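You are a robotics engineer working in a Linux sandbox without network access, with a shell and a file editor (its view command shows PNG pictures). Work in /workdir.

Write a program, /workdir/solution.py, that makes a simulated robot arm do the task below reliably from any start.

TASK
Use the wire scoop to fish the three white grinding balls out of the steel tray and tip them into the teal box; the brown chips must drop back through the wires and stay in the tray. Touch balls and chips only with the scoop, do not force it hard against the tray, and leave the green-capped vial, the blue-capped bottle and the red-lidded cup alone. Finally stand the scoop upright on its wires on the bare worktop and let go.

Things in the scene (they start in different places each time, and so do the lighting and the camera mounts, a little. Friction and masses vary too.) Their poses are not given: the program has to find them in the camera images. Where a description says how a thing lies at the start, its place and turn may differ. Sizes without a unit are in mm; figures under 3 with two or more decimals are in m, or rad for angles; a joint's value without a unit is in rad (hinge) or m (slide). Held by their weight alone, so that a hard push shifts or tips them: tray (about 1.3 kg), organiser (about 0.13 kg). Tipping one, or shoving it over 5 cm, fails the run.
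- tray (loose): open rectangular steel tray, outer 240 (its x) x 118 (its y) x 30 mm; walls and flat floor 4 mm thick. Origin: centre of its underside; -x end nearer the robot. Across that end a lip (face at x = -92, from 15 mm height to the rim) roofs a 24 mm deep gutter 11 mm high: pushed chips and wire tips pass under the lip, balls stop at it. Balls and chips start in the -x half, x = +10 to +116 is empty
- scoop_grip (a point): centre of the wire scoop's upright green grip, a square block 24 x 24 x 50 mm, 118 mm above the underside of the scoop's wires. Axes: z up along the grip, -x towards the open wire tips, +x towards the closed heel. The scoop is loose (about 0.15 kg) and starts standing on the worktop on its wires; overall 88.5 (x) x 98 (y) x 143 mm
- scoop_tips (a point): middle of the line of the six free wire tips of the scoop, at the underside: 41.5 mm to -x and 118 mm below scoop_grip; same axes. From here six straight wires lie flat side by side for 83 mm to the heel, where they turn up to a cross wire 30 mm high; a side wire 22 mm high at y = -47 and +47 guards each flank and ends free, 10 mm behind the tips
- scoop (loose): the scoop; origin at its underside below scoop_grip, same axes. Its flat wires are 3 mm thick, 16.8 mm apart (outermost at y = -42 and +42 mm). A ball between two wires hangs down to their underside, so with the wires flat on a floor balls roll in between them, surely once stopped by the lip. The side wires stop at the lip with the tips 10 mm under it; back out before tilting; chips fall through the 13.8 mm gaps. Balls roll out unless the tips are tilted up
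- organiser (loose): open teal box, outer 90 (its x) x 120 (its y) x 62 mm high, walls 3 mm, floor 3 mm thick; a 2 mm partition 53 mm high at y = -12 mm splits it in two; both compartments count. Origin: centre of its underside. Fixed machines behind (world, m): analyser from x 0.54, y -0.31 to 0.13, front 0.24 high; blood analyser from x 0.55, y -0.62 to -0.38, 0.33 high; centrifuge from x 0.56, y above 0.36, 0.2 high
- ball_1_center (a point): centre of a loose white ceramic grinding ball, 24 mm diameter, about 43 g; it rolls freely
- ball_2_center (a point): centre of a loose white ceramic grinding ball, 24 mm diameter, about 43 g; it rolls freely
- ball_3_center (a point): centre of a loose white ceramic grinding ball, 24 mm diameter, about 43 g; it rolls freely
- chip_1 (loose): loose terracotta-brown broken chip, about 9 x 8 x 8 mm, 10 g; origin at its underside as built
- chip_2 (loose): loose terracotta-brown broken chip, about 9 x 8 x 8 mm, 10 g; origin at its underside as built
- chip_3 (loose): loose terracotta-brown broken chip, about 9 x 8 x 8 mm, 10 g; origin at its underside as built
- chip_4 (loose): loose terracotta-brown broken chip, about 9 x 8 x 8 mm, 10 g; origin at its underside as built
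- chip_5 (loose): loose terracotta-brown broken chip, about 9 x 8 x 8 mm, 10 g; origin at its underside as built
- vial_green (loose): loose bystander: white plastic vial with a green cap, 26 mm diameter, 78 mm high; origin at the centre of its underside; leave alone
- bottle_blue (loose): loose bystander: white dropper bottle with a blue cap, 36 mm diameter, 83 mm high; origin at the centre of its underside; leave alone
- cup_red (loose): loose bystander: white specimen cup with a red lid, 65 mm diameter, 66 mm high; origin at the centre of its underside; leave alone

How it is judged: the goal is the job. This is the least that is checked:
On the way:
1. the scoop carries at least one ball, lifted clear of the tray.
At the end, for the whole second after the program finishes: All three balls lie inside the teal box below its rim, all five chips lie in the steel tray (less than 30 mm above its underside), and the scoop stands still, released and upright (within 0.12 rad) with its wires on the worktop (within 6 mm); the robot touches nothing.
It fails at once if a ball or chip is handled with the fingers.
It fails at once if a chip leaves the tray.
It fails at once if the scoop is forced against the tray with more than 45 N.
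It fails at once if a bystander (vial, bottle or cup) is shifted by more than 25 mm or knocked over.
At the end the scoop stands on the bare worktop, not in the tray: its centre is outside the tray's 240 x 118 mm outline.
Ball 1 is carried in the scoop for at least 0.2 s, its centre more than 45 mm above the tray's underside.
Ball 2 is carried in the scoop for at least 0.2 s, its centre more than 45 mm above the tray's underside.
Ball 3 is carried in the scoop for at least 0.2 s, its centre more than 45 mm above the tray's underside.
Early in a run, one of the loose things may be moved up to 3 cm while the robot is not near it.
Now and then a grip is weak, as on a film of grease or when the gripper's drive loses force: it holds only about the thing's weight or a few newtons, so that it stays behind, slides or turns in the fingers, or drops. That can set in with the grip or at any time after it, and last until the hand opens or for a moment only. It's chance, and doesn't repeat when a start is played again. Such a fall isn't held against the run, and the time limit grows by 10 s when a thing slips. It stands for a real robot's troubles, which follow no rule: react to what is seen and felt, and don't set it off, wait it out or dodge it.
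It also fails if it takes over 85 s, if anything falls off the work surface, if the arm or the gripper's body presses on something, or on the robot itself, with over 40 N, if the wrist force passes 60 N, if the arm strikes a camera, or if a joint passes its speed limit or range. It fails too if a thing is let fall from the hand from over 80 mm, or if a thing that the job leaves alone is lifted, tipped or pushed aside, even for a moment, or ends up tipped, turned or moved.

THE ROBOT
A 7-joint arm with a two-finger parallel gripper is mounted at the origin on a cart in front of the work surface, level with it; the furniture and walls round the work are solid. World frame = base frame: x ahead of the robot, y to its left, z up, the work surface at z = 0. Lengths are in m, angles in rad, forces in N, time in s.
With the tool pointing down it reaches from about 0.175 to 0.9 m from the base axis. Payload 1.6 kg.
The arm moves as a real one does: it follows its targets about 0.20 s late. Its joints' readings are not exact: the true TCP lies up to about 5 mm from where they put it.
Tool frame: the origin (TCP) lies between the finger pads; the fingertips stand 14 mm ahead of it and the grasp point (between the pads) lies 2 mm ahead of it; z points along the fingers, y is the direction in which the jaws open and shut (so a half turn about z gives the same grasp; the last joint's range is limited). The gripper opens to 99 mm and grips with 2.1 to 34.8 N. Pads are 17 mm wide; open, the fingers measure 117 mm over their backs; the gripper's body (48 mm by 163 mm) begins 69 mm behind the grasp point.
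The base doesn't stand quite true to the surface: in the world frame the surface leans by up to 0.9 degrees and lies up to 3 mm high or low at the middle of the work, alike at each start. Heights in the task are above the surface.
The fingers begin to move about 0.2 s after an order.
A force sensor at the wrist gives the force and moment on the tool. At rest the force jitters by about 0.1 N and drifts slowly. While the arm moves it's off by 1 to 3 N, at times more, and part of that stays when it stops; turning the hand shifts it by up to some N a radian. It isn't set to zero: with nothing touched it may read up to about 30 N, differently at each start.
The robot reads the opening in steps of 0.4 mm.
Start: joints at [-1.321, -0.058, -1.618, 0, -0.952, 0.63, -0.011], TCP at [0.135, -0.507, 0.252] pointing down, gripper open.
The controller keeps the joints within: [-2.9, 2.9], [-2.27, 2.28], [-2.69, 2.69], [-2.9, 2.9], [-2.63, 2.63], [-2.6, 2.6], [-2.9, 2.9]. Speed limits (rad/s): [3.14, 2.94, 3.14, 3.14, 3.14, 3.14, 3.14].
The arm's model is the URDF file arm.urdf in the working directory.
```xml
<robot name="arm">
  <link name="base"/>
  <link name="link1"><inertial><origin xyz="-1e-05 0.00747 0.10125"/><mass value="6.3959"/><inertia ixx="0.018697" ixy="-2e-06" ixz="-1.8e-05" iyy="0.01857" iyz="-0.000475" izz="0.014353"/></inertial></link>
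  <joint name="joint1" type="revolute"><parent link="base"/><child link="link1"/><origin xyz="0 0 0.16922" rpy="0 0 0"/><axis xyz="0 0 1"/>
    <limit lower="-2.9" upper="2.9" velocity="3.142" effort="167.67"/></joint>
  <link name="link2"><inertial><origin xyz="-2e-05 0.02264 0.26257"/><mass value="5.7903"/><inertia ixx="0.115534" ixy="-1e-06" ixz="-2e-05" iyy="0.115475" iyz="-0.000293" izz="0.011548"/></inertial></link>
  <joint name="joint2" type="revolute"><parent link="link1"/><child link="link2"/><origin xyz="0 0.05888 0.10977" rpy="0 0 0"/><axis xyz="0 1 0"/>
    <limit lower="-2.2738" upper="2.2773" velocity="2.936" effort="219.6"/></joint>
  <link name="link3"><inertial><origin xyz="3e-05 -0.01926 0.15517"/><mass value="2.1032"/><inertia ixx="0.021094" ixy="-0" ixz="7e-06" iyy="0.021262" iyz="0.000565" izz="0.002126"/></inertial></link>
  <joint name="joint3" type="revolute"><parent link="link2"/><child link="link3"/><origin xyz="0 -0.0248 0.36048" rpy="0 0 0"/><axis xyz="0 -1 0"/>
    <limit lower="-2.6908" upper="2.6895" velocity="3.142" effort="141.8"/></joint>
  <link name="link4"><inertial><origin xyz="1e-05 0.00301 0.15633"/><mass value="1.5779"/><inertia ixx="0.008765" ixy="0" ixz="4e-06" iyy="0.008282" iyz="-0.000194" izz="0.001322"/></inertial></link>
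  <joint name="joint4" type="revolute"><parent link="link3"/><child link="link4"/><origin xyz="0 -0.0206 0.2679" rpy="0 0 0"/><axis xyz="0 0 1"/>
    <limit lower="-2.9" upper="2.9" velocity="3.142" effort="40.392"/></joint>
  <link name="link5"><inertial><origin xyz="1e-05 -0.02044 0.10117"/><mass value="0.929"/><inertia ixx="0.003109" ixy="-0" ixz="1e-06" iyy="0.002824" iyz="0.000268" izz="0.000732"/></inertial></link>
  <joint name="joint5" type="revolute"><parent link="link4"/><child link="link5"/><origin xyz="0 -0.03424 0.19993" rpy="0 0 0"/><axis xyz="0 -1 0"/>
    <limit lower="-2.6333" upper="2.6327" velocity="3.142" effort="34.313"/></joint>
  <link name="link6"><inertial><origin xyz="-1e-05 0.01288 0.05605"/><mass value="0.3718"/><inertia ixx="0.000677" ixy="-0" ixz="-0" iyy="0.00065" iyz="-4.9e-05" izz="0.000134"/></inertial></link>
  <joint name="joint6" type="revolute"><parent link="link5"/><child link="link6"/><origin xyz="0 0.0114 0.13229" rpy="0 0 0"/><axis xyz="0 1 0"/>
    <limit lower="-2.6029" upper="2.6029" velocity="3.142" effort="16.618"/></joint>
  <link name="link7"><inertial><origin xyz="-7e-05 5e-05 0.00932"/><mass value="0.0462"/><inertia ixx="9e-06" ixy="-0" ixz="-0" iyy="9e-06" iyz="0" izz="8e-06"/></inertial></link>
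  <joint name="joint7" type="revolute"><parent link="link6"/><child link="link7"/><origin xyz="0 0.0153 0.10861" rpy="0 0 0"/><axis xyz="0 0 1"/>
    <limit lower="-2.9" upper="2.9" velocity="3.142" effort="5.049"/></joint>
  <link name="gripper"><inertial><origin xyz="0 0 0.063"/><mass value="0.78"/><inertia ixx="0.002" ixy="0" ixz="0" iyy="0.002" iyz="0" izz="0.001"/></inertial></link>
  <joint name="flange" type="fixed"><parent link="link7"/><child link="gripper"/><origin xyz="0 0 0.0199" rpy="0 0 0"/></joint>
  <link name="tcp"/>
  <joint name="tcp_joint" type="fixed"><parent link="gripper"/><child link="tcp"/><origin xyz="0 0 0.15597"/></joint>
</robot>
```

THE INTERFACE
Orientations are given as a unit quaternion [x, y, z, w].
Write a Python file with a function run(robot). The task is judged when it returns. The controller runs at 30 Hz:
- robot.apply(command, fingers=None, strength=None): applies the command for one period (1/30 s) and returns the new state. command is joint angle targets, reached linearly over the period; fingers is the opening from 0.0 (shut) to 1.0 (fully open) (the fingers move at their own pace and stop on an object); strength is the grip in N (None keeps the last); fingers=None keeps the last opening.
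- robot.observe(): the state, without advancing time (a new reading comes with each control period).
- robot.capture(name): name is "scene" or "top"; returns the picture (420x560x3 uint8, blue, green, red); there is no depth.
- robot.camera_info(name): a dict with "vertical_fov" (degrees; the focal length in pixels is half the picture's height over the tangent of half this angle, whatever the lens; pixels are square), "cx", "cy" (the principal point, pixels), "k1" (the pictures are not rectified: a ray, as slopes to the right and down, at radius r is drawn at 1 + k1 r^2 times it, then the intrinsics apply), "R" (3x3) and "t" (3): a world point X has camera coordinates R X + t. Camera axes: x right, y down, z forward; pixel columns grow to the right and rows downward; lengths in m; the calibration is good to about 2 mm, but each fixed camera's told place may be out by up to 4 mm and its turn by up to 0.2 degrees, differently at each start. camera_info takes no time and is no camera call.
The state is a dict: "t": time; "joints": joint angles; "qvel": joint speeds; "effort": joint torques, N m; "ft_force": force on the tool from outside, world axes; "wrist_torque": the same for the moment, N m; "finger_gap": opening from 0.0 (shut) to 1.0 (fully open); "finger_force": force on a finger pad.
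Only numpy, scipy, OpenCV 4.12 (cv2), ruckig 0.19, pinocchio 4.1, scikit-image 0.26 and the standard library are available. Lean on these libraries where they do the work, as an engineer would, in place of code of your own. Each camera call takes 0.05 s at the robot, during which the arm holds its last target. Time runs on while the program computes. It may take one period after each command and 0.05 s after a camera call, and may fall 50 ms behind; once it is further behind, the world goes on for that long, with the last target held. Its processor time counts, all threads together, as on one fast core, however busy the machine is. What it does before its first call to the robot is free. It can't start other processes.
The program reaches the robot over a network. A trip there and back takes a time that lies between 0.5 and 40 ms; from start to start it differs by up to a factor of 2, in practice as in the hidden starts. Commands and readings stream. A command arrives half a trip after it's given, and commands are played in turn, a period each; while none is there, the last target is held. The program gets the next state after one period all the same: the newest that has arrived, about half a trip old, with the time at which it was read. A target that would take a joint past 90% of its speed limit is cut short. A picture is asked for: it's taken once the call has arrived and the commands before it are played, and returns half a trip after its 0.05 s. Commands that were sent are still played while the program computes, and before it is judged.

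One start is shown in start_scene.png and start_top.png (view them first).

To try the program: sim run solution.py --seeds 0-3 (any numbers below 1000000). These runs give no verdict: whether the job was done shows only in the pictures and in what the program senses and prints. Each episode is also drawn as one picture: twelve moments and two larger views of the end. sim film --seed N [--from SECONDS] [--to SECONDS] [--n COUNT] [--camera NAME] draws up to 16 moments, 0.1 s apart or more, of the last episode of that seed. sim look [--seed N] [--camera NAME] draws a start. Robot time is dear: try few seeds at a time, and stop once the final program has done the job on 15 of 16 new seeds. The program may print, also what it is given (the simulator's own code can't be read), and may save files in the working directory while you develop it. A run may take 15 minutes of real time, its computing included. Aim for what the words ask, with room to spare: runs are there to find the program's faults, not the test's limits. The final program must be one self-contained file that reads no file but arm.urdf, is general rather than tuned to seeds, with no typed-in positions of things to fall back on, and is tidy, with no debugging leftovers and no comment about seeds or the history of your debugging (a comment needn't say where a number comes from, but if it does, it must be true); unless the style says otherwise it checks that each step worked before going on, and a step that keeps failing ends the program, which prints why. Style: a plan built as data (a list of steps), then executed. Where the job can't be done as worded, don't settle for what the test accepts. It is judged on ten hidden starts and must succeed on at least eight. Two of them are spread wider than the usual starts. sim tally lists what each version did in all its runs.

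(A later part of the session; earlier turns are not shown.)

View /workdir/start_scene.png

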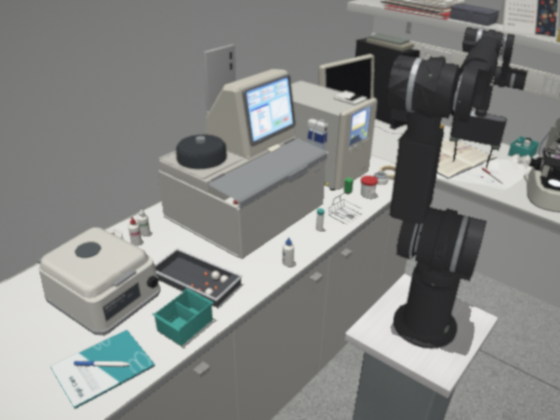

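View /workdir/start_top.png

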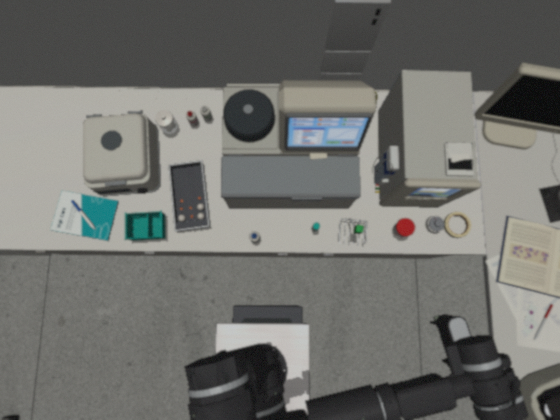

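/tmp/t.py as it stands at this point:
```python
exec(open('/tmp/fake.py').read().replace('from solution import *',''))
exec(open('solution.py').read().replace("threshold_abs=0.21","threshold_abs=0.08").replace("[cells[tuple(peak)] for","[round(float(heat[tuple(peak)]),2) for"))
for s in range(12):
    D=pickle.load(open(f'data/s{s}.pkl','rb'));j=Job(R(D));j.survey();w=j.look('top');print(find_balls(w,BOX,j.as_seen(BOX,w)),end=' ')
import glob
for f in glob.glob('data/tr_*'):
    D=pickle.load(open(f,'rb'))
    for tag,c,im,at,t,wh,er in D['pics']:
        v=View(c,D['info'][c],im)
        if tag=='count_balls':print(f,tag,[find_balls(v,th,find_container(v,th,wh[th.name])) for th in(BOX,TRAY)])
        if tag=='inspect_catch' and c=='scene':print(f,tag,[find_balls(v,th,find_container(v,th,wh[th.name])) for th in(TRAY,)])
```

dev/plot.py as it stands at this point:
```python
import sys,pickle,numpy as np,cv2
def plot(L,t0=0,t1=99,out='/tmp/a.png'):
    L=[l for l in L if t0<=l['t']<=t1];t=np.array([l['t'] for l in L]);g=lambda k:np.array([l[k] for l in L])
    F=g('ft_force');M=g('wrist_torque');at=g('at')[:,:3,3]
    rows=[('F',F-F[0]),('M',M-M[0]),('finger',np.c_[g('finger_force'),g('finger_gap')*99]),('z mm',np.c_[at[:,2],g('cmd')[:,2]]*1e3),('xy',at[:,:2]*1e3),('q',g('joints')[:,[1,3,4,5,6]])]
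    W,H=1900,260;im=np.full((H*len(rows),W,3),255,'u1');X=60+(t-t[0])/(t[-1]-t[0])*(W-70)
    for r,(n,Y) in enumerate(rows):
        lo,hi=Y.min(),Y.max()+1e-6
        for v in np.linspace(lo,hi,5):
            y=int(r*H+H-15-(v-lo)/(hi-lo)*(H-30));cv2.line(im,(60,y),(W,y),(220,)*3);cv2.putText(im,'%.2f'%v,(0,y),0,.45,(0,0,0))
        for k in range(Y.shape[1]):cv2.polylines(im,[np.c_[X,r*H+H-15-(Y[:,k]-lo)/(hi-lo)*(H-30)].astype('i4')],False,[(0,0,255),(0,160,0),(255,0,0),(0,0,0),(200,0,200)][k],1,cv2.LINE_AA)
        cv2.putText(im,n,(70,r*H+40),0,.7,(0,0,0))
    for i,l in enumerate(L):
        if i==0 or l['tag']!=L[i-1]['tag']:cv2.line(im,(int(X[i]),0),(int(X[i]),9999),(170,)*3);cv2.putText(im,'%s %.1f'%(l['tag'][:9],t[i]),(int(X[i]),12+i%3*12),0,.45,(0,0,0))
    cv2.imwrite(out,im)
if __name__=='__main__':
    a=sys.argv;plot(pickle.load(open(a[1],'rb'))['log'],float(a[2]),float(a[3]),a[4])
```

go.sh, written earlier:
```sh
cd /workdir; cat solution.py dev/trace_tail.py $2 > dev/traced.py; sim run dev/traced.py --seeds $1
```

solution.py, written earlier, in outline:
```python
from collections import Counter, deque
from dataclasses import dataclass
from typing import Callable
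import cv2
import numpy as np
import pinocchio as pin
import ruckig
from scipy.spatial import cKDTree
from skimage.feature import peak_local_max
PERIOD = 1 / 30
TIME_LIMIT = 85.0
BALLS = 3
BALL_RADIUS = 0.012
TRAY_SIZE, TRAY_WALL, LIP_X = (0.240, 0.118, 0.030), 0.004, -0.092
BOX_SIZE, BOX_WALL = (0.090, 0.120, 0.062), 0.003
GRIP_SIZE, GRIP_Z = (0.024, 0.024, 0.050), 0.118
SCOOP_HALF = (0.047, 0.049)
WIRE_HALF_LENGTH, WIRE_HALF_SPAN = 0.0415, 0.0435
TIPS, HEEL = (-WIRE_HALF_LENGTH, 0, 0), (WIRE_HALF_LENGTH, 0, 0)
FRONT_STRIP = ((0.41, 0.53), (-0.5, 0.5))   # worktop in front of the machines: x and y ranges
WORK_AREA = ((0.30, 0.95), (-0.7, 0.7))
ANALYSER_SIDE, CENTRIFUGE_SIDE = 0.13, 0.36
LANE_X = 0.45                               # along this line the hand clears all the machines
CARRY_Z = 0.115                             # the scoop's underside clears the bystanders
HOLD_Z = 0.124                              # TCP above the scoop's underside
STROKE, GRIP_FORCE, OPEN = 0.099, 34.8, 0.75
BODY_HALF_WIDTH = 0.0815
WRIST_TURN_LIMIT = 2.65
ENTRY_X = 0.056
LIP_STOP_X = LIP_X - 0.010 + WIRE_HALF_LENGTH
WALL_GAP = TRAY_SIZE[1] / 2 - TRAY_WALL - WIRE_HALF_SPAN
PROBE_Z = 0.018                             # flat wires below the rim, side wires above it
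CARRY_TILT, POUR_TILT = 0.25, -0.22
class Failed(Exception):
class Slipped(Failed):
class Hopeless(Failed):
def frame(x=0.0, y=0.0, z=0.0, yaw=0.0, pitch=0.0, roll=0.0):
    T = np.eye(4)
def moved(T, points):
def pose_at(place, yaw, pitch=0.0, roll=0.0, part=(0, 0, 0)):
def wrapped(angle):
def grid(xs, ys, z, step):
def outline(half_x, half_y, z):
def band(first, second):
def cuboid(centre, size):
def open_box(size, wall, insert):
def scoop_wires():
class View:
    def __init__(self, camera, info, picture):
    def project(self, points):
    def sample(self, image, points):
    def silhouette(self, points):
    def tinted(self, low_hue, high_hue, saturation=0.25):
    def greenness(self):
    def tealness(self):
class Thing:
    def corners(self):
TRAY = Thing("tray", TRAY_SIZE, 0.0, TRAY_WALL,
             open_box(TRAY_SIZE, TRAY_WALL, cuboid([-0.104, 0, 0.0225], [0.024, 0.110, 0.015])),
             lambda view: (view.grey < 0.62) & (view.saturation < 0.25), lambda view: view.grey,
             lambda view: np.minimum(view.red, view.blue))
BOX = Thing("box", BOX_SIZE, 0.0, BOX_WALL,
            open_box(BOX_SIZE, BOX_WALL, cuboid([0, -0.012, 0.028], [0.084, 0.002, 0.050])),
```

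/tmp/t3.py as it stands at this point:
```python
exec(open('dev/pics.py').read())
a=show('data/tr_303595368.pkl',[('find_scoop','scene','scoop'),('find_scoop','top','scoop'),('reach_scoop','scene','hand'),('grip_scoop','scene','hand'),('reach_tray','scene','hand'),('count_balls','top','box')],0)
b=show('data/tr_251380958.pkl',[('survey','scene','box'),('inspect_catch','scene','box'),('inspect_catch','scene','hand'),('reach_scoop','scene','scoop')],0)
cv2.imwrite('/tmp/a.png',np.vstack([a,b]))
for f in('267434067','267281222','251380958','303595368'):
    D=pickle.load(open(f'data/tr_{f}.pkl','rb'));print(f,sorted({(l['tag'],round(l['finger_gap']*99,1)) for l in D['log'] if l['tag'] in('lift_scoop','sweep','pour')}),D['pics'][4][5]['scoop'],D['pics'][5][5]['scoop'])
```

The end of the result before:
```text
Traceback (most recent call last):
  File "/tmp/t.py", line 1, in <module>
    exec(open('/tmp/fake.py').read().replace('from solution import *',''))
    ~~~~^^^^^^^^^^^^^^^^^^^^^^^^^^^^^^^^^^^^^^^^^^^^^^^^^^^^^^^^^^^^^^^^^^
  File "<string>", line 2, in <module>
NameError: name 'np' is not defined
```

```bash
cd /workdir; sed -i "1s/.replace('from solution import \*','')//" /tmp/t.py; python3 /tmp/t.py; bash dev/go.sh 5,11,12,13
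```

```text
[0.09, 0.09] [0.1, 0.09] [0.11, 0.11, 0.1, 0.09] [0.08] [] [0.09, 0.08] [0.15] [] [] [0.11, 0.08] [0.11, 0.11] [0.12, 0.1, 0.09, 0.09, 0.08] data/tr_267434067.pkl inspect_catch [[0.12, 0.09]]
data/tr_267434067.pkl count_balls [[0.63, 0.46, 0.23, 0.08], []]
data/tr_267281222.pkl inspect_catch [[0.16, 0.15]]
data/tr_267281222.pkl count_balls [[0.65, 0.57, 0.45, 0.12], []]
data/tr_251380958.pkl inspect_catch [[0.14, 0.12, 0.11, 0.1]]
data/tr_303595368.pkl inspect_catch [[0.19, 0.17]]
data/tr_303595368.pkl count_balls [[0.67, 0.65, 0.11], []]
seed 5: ran (51.14 s, 0.93 s of it while the program computed)
  peaks (forces smoothed over 0.04 s; joint_speed as a share of its limit): {'wrist_N': 6.98, 'joint_speed': 0.62}
  printed:
    Finished after 49.7 s with 2 balls seen in the box.
    data/tr_473237511.pkl | survey@0.0 | find_scoop@0.0 | reach_scoop@0.0 | grip_scoop@4.5 sag=-6 | lift_scoop@6.3 sag=-6 | reach_tray@7.5 sag=-7 | dip_in@12.1 | feel_wall@14.5 centre_y=4.0 | feel_floor@16.8 floor_z=7.1 | sweep@19.3 lip_x=-56.9 | tilt_and_sift@23.4 | inspect_catch@27.4 sag=-6 | reach_box@28.7 sag=-9 | pour@34.0 | choose_spot@39.9 | count_balls@39.9 | park@43.4 sag=-7 | check_parked@49.4
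    {'tray': [0.668, 0.224, 0.0, 0.049], 'box': [0.479, -0.38, 0.0, -0.043], 'scoop': [0.495, 0.445, 0.0, -0.322]} minforce 0.0
seed 11: ran (48.53 s, 0.92 s of it while the program computed)
  peaks (forces smoothed over 0.04 s; joint_speed as a share of its limit): {'wrist_N': 7.85, 'joint_speed': 0.51}
  printed:
    Finished after 47.1 s with 1 balls seen in the box.
    data/tr_477279977.pkl | survey@0.0 | find_scoop@0.0 | reach_scoop@0.0 | grip_scoop@3.2 sag=-7 | lift_scoop@5.0 sag=-5 | reach_tray@6.1 sag=-9 | dip_in@10.8 | feel_wall@13.2 centre_y=4.6 | feel_floor@14.7 floor_z=6.2 | sweep@17.3 lip_x=-62.6 | tilt_and_sift@21.9 | inspect_catch@25.9 sag=-4 | reach_box@27.2 sag=-4 | pour@32.0 | choose_spot@37.9 | count_balls@37.9 | park@41.1 sag=-6 | check_parked@46.8
    {'tray': [0.533, 0.272, 0.0, 0.001], 'box': [0.479, 0.428, 0.0, -0.015], 'scoop': [0.453, -0.286, 0.0, -0.112]} minforce 0.0
seed 12: ran (75.09 s, 1.5 s of it while the program computed)
  peaks (forces smoothed over 0.04 s; joint_speed as a share of its limit): {'wrist_N': 15.2, 'joint_speed': 0.61}
  printed:
    23.6 s, sweep to the lip: the scoop keeps sticking short of the lip
    Finished after 73.7 s with 3 balls seen in the box.
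    data/tr_502645538.pkl | survey@0.0 | find_scoop@0.0 | reach_scoop@0.0 | grip_scoop@4.3 sag=-14 | lift_scoop@6.0 sag=-12 | reach_tray@7.2 sag=-9 | dip_in@11.2 | feel_wall@13.7 centre_y=4.2 | feel_floor@15.1 floor_z=11.5 | sweep@17.2 | set_down@23.6 sag=-7 | stand_aside@25.9 | survey@28.4 | find_scoop@28.4 | reach_scoop@28.4 | grip_scoop@31.7 sag=-11 | lift_scoop@33.6 sag=-13 | reach_tray@34.7 sag=-11 | dip_in@37.0 | feel_wall@39.4 centre_y=4.8 | feel_floor@40.8 floor_z=5.6 | sweep@43.5 lip_x=-61.1 | tilt_and_sift@48.0 | inspect_catch@51.9 sag=-8 | reach_box@53.3 sag=-9 | pour@58.2 | choose_spot@64.1 | count_balls@64.1 | park@67.5 sag=-13 | check_parked@73.3
    {'tray': [0.572, 0.245, 0.0, 0.06], 'box': [0.474, -0.369, 0.0, 0.138], 'scoop': [0.566, 0.246, 0.004, 0.06]} minforce 0.0
seed 13: ran (79.38 s, 1.6 s of it while the program computed)
  peaks (forces smoothed over 0.04 s; joint_speed as a share of its limit): {'wrist_N': 8.15, 'joint_speed': 0.52}
  printed:
    23.8 s, sweep to the lip: the lip was not felt
    Finished after 77.9 s with 2 balls seen in the box.
    data/tr_515606634.pkl | survey@0.0 | find_scoop@0.0 | reach_scoop@0.0 | grip_scoop@3.0 sag=-6 | lift_scoop@4.9 sag=-3 | reach_tray@6.1 sag=-7 | dip_in@11.2 | feel_wall@13.6 centre_y=5.5 | feel_floor@16.0 floor_z=13.8 | sweep@17.9 | set_down@23.8 sag=-13 | stand_aside@27.2 | survey@29.7 | find_scoop@29.7 | reach_scoop@29.7 | grip_scoop@32.8 sag=-8 | lift_scoop@34.7 sag=-8 | reach_tray@35.9 sag=-8 | dip_in@38.3 | feel_wall@40.7 centre_y=5.5 | feel_floor@43.2 floor_z=5.9 | sweep@45.8 lip_x=-60.2 | tilt_and_sift@51.8 | inspect_catch@55.7 sag=-5 | reach_box@57.1 sag=-12 | pour@62.2 | choose_spot@68.2 | count_balls@68.2 | park@71.8 sag=-9 | check_parked@77.6
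    {'tray': [0.566, 0.24, 0.0, 0.042], 'box': [0.515, 0.397, 0.0, -0.001], 'scoop': [0.537, 0.24, 0.004, 0.042]} minforce 0.0
seed 5 drawn, picture: /workdir/pics/film_22_5.png
seed 11 drawn, picture: /workdir/pics/film_22_11.png
seed 12 drawn, picture: /workdir/pics/film_22_12.png
seed 13 drawn, picture: /workdir/pics/film_22_13.png
4 run
```

```bash
cd /workdir; python3 dev/plot.py data/tr_502645538.pkl 3 27 /tmp/a0.png;python3 dev/plot.py data/tr_515606634.pkl 3 56 /tmp/a1.png
cat > /tmp/t3.py <<'E'
exec(open('dev/pics.py').read())
S=[('grip_scoop','scene','hand'),('reach_tray','scene','hand'),('set_down','scene','hand'),('count_balls','top','box'),('inspect_catch','scene','tray')]
cv2.imwrite('/tmp/a.png',np.vstack([show(f'data/tr_{f}.pkl',S,0) for f in('473237511','477279977','502645538','515606634')]))
E
python3 /tmp/t3.py
```

View /tmp/a.png

View /tmp/a0.png

View /tmp/a1.png

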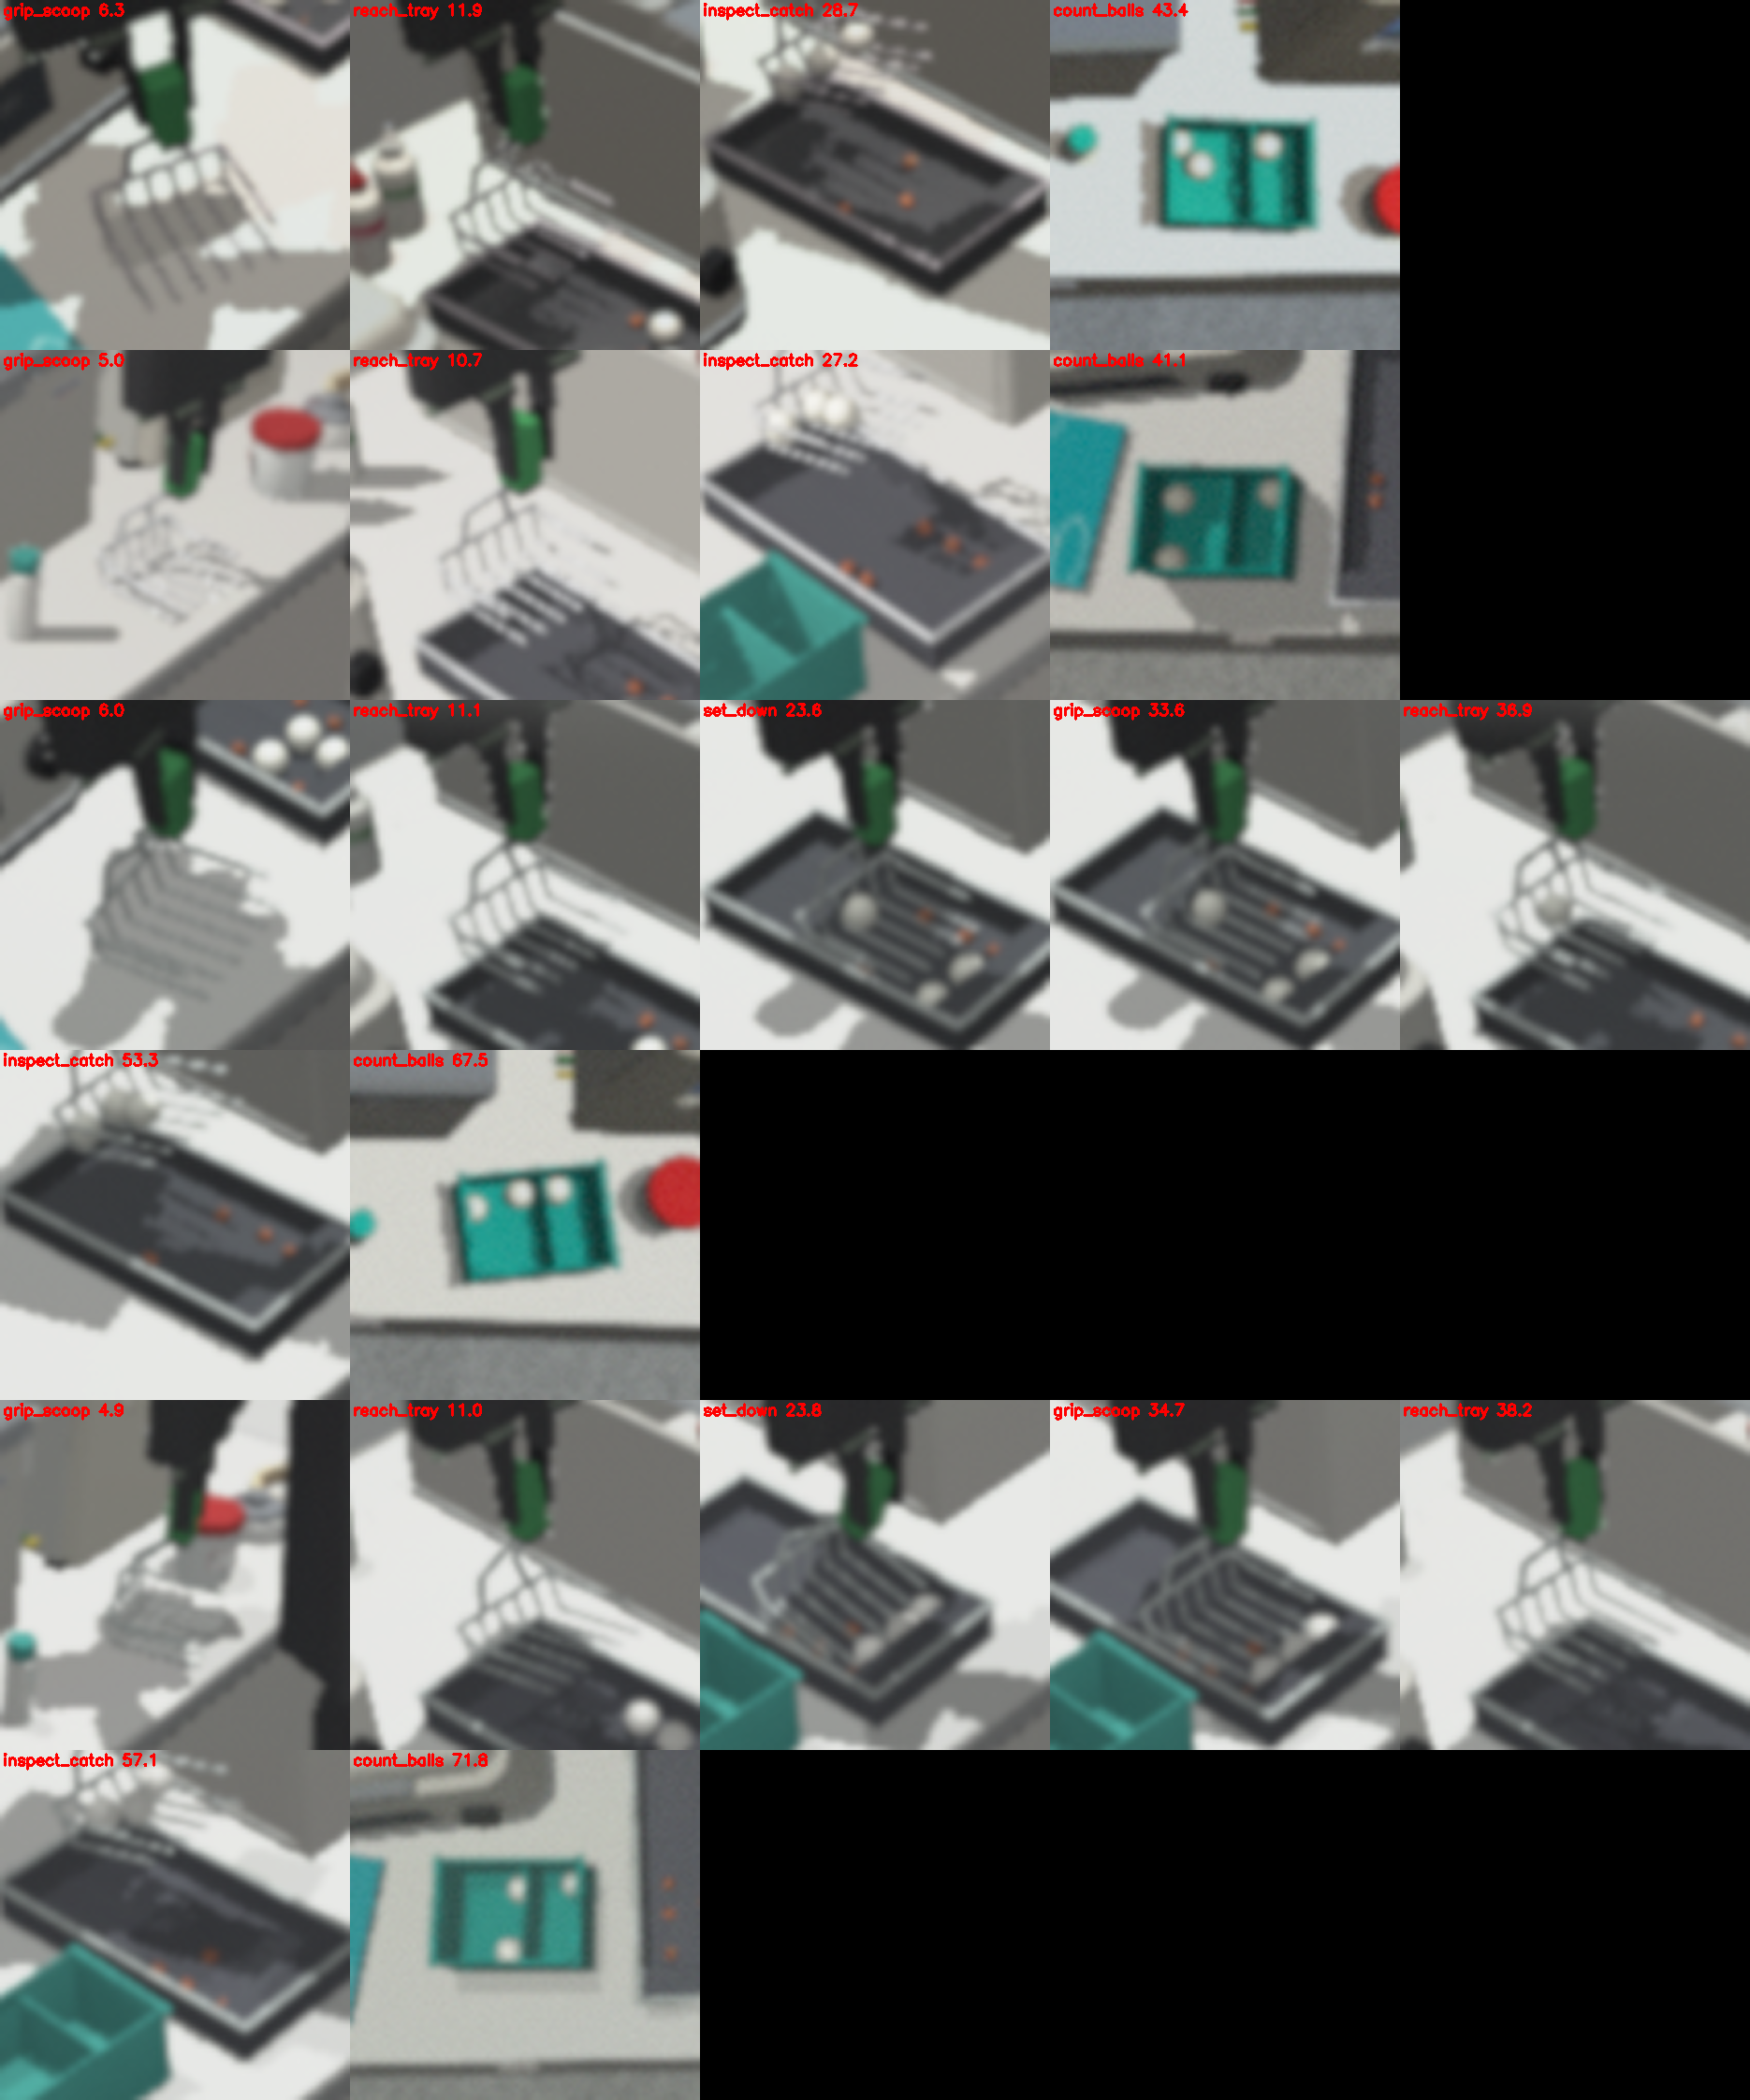

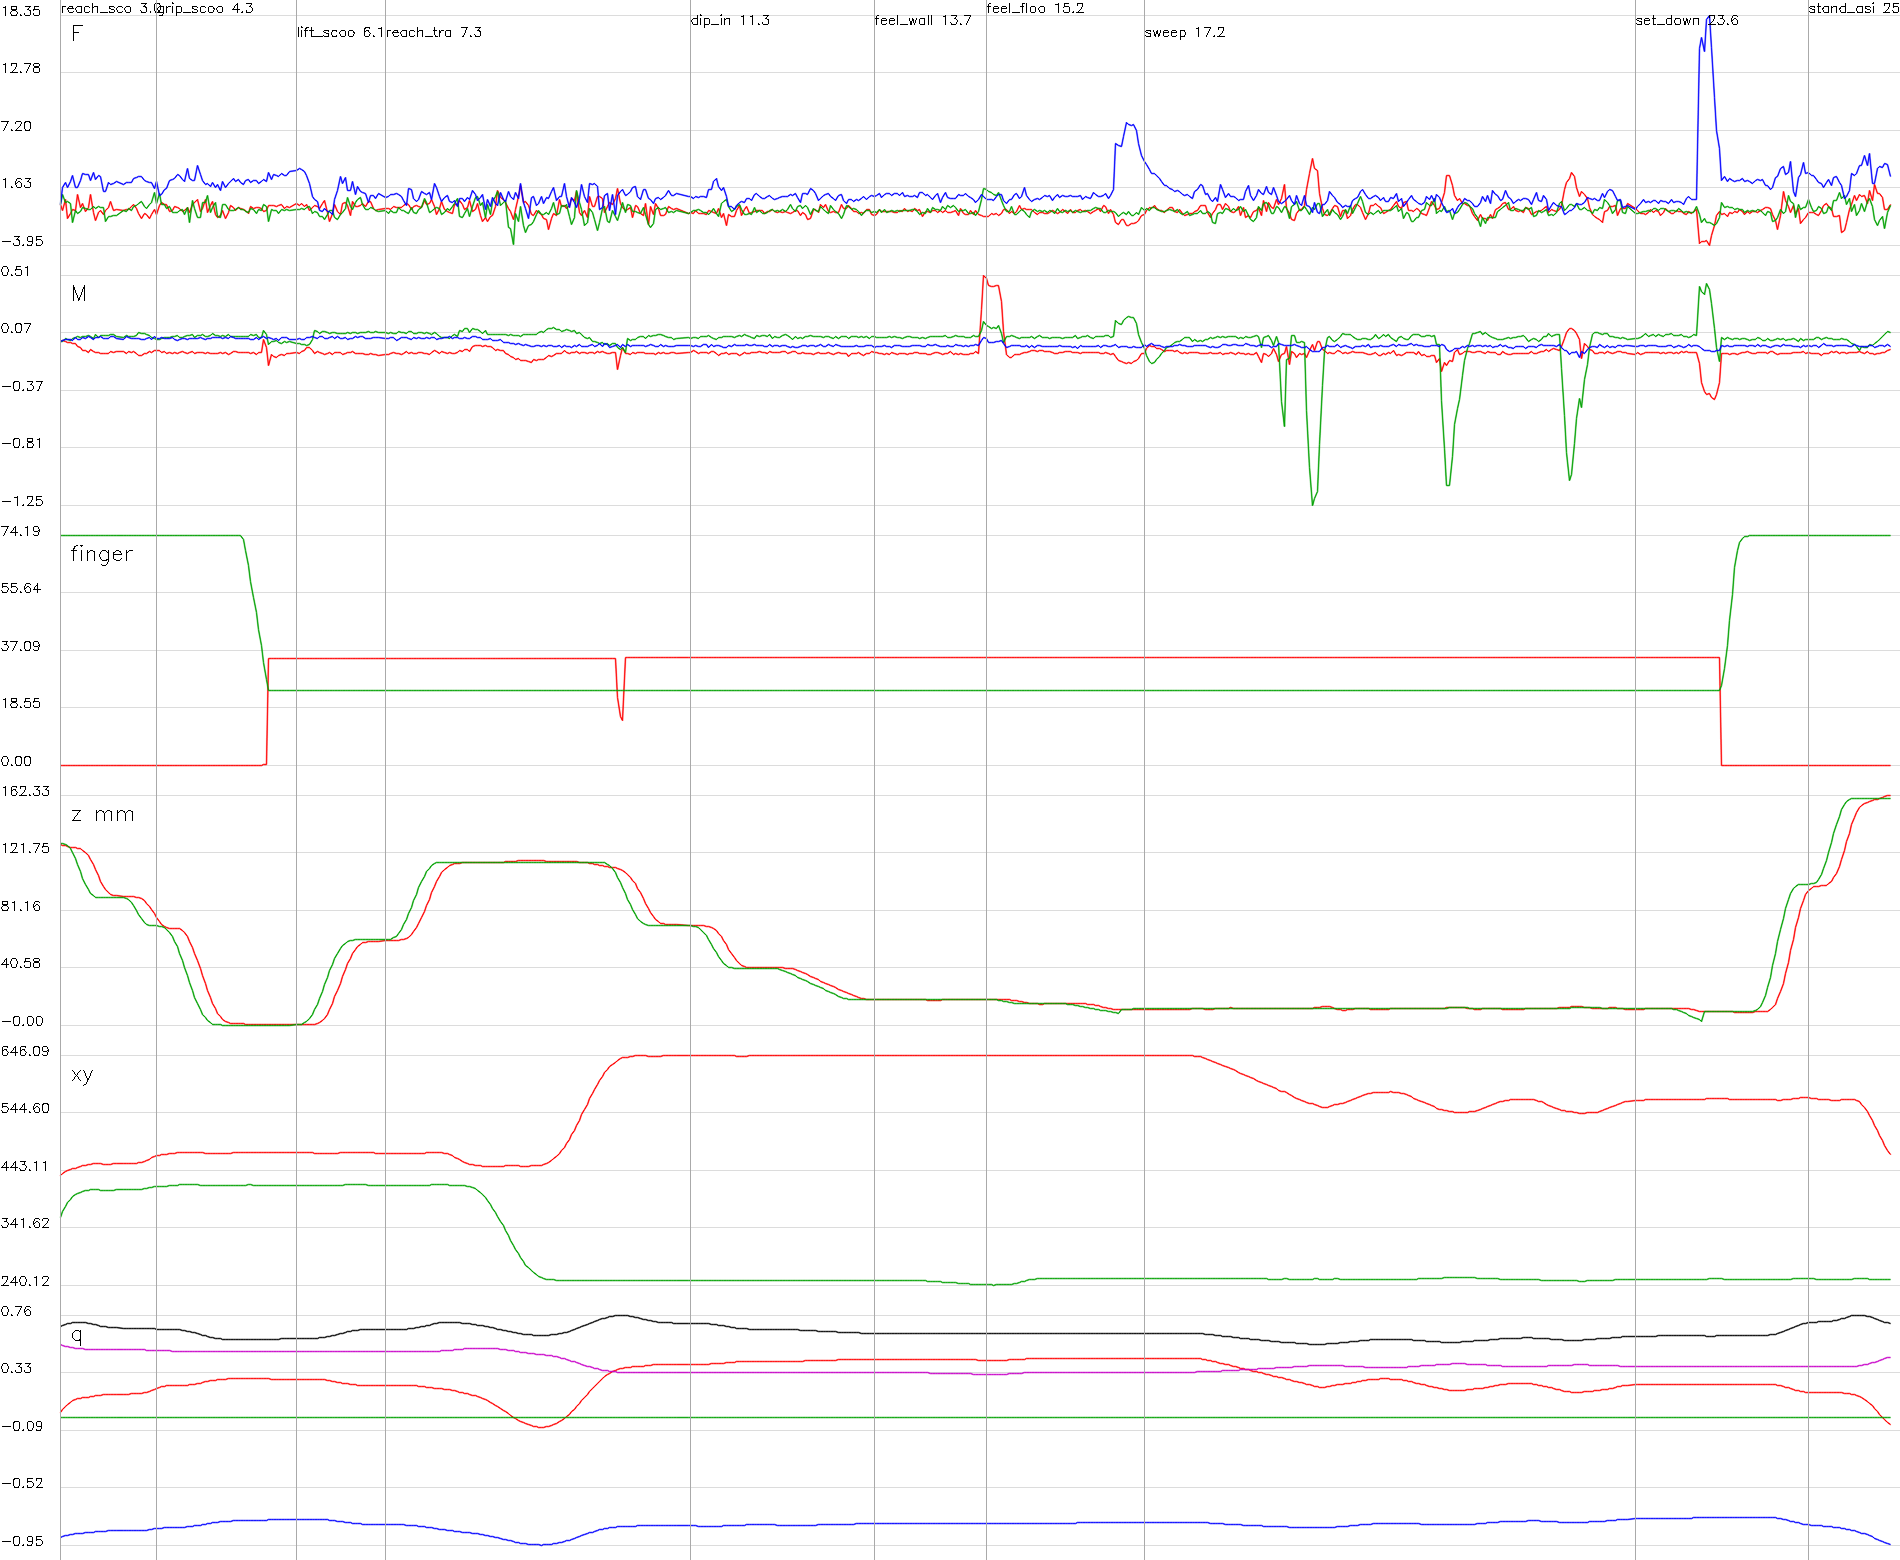

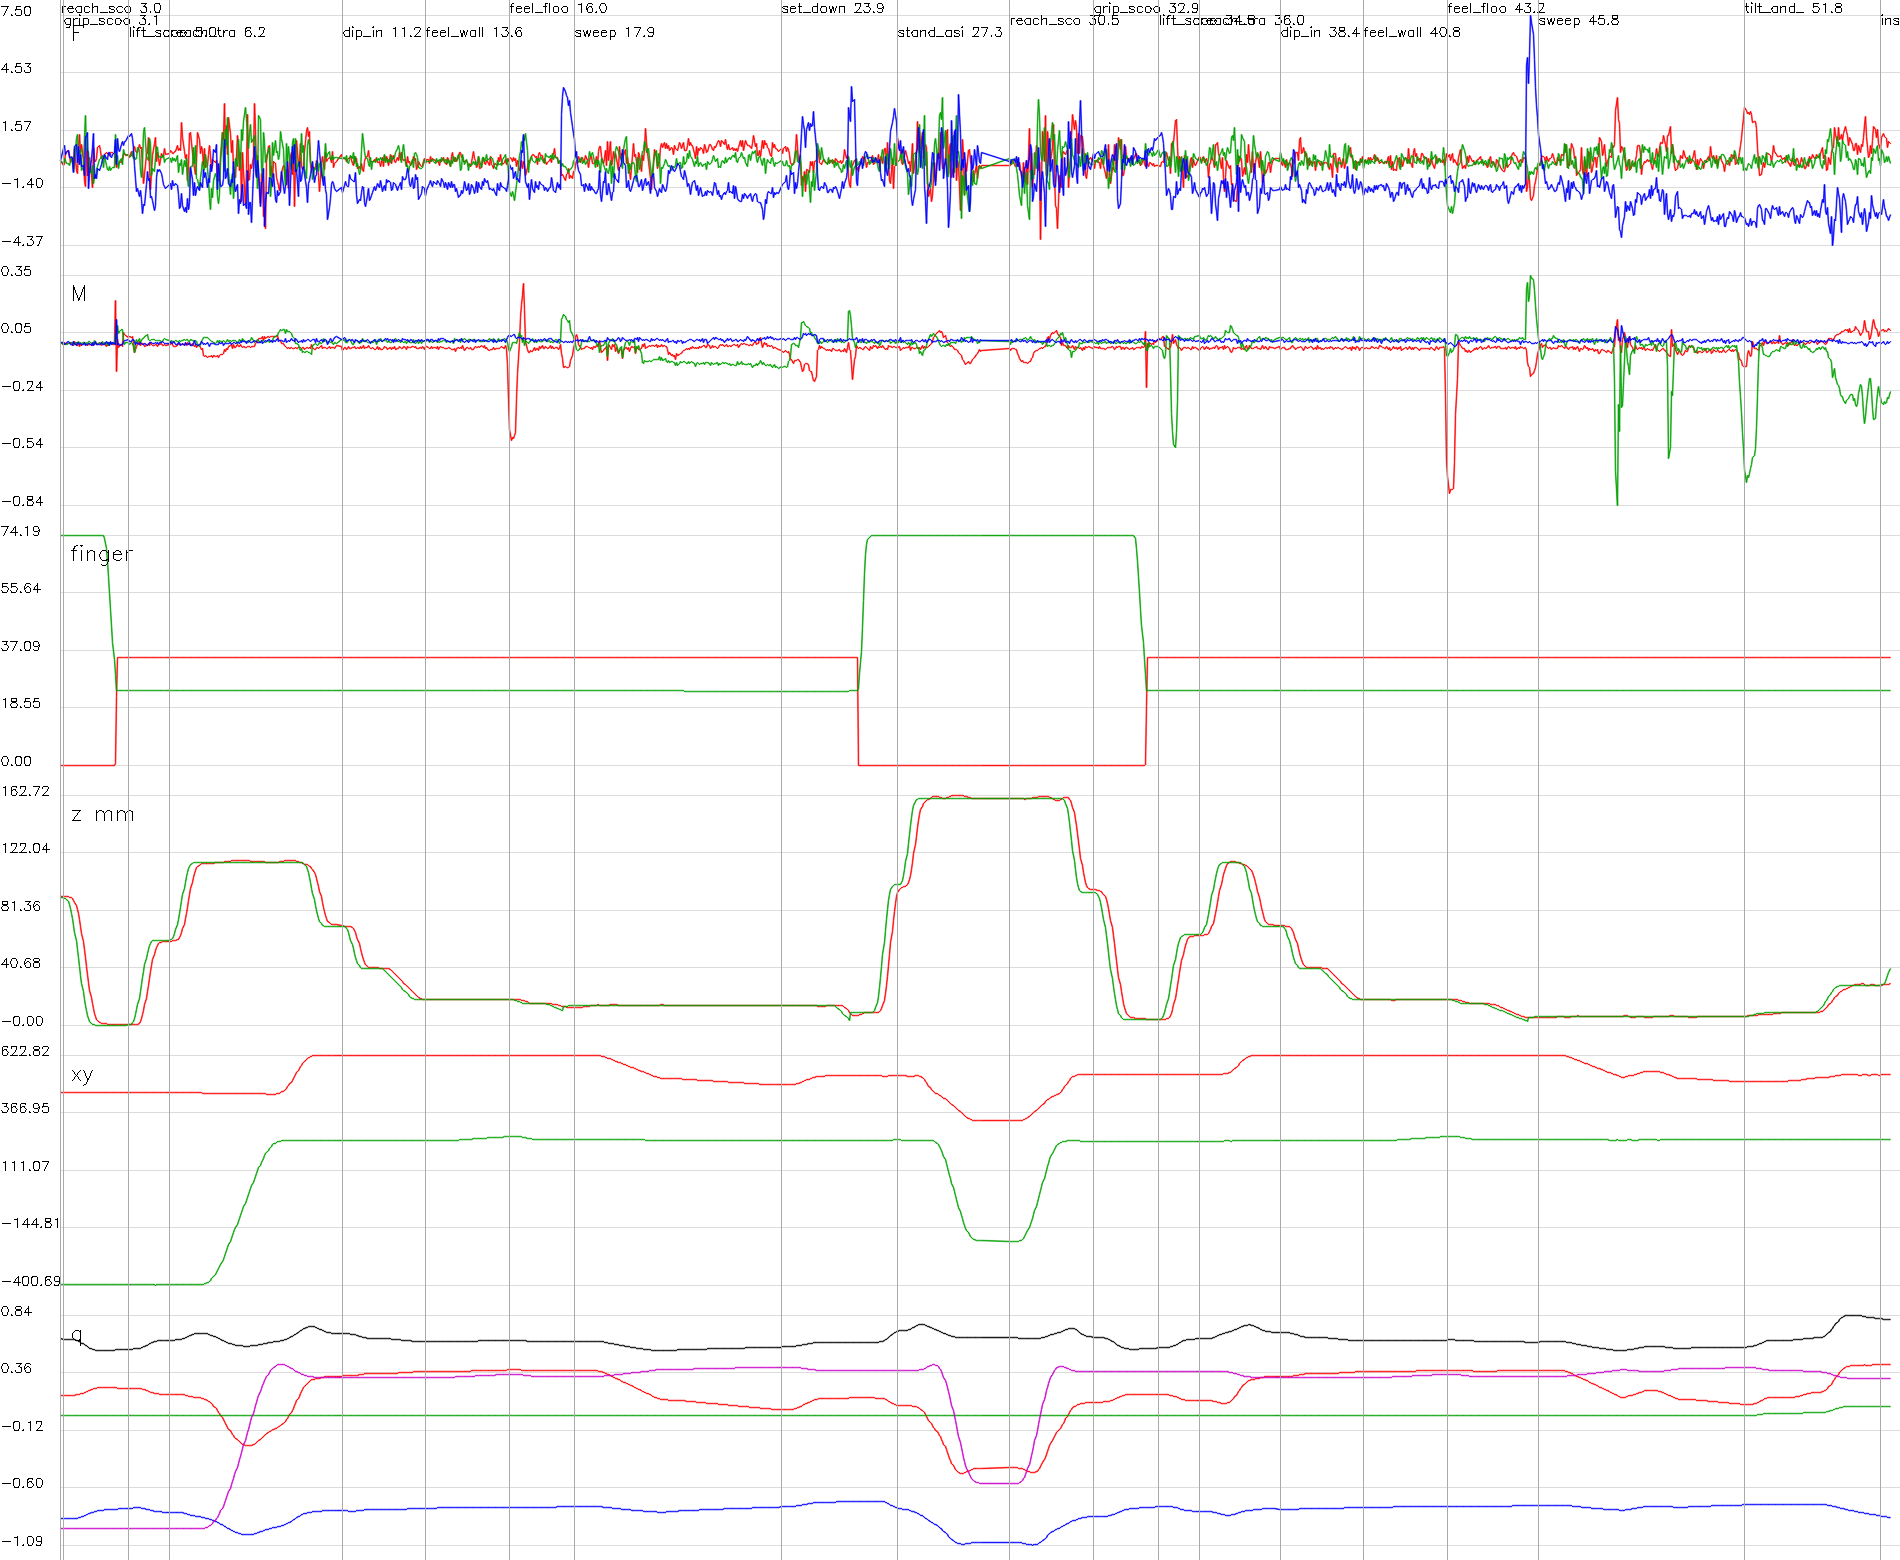

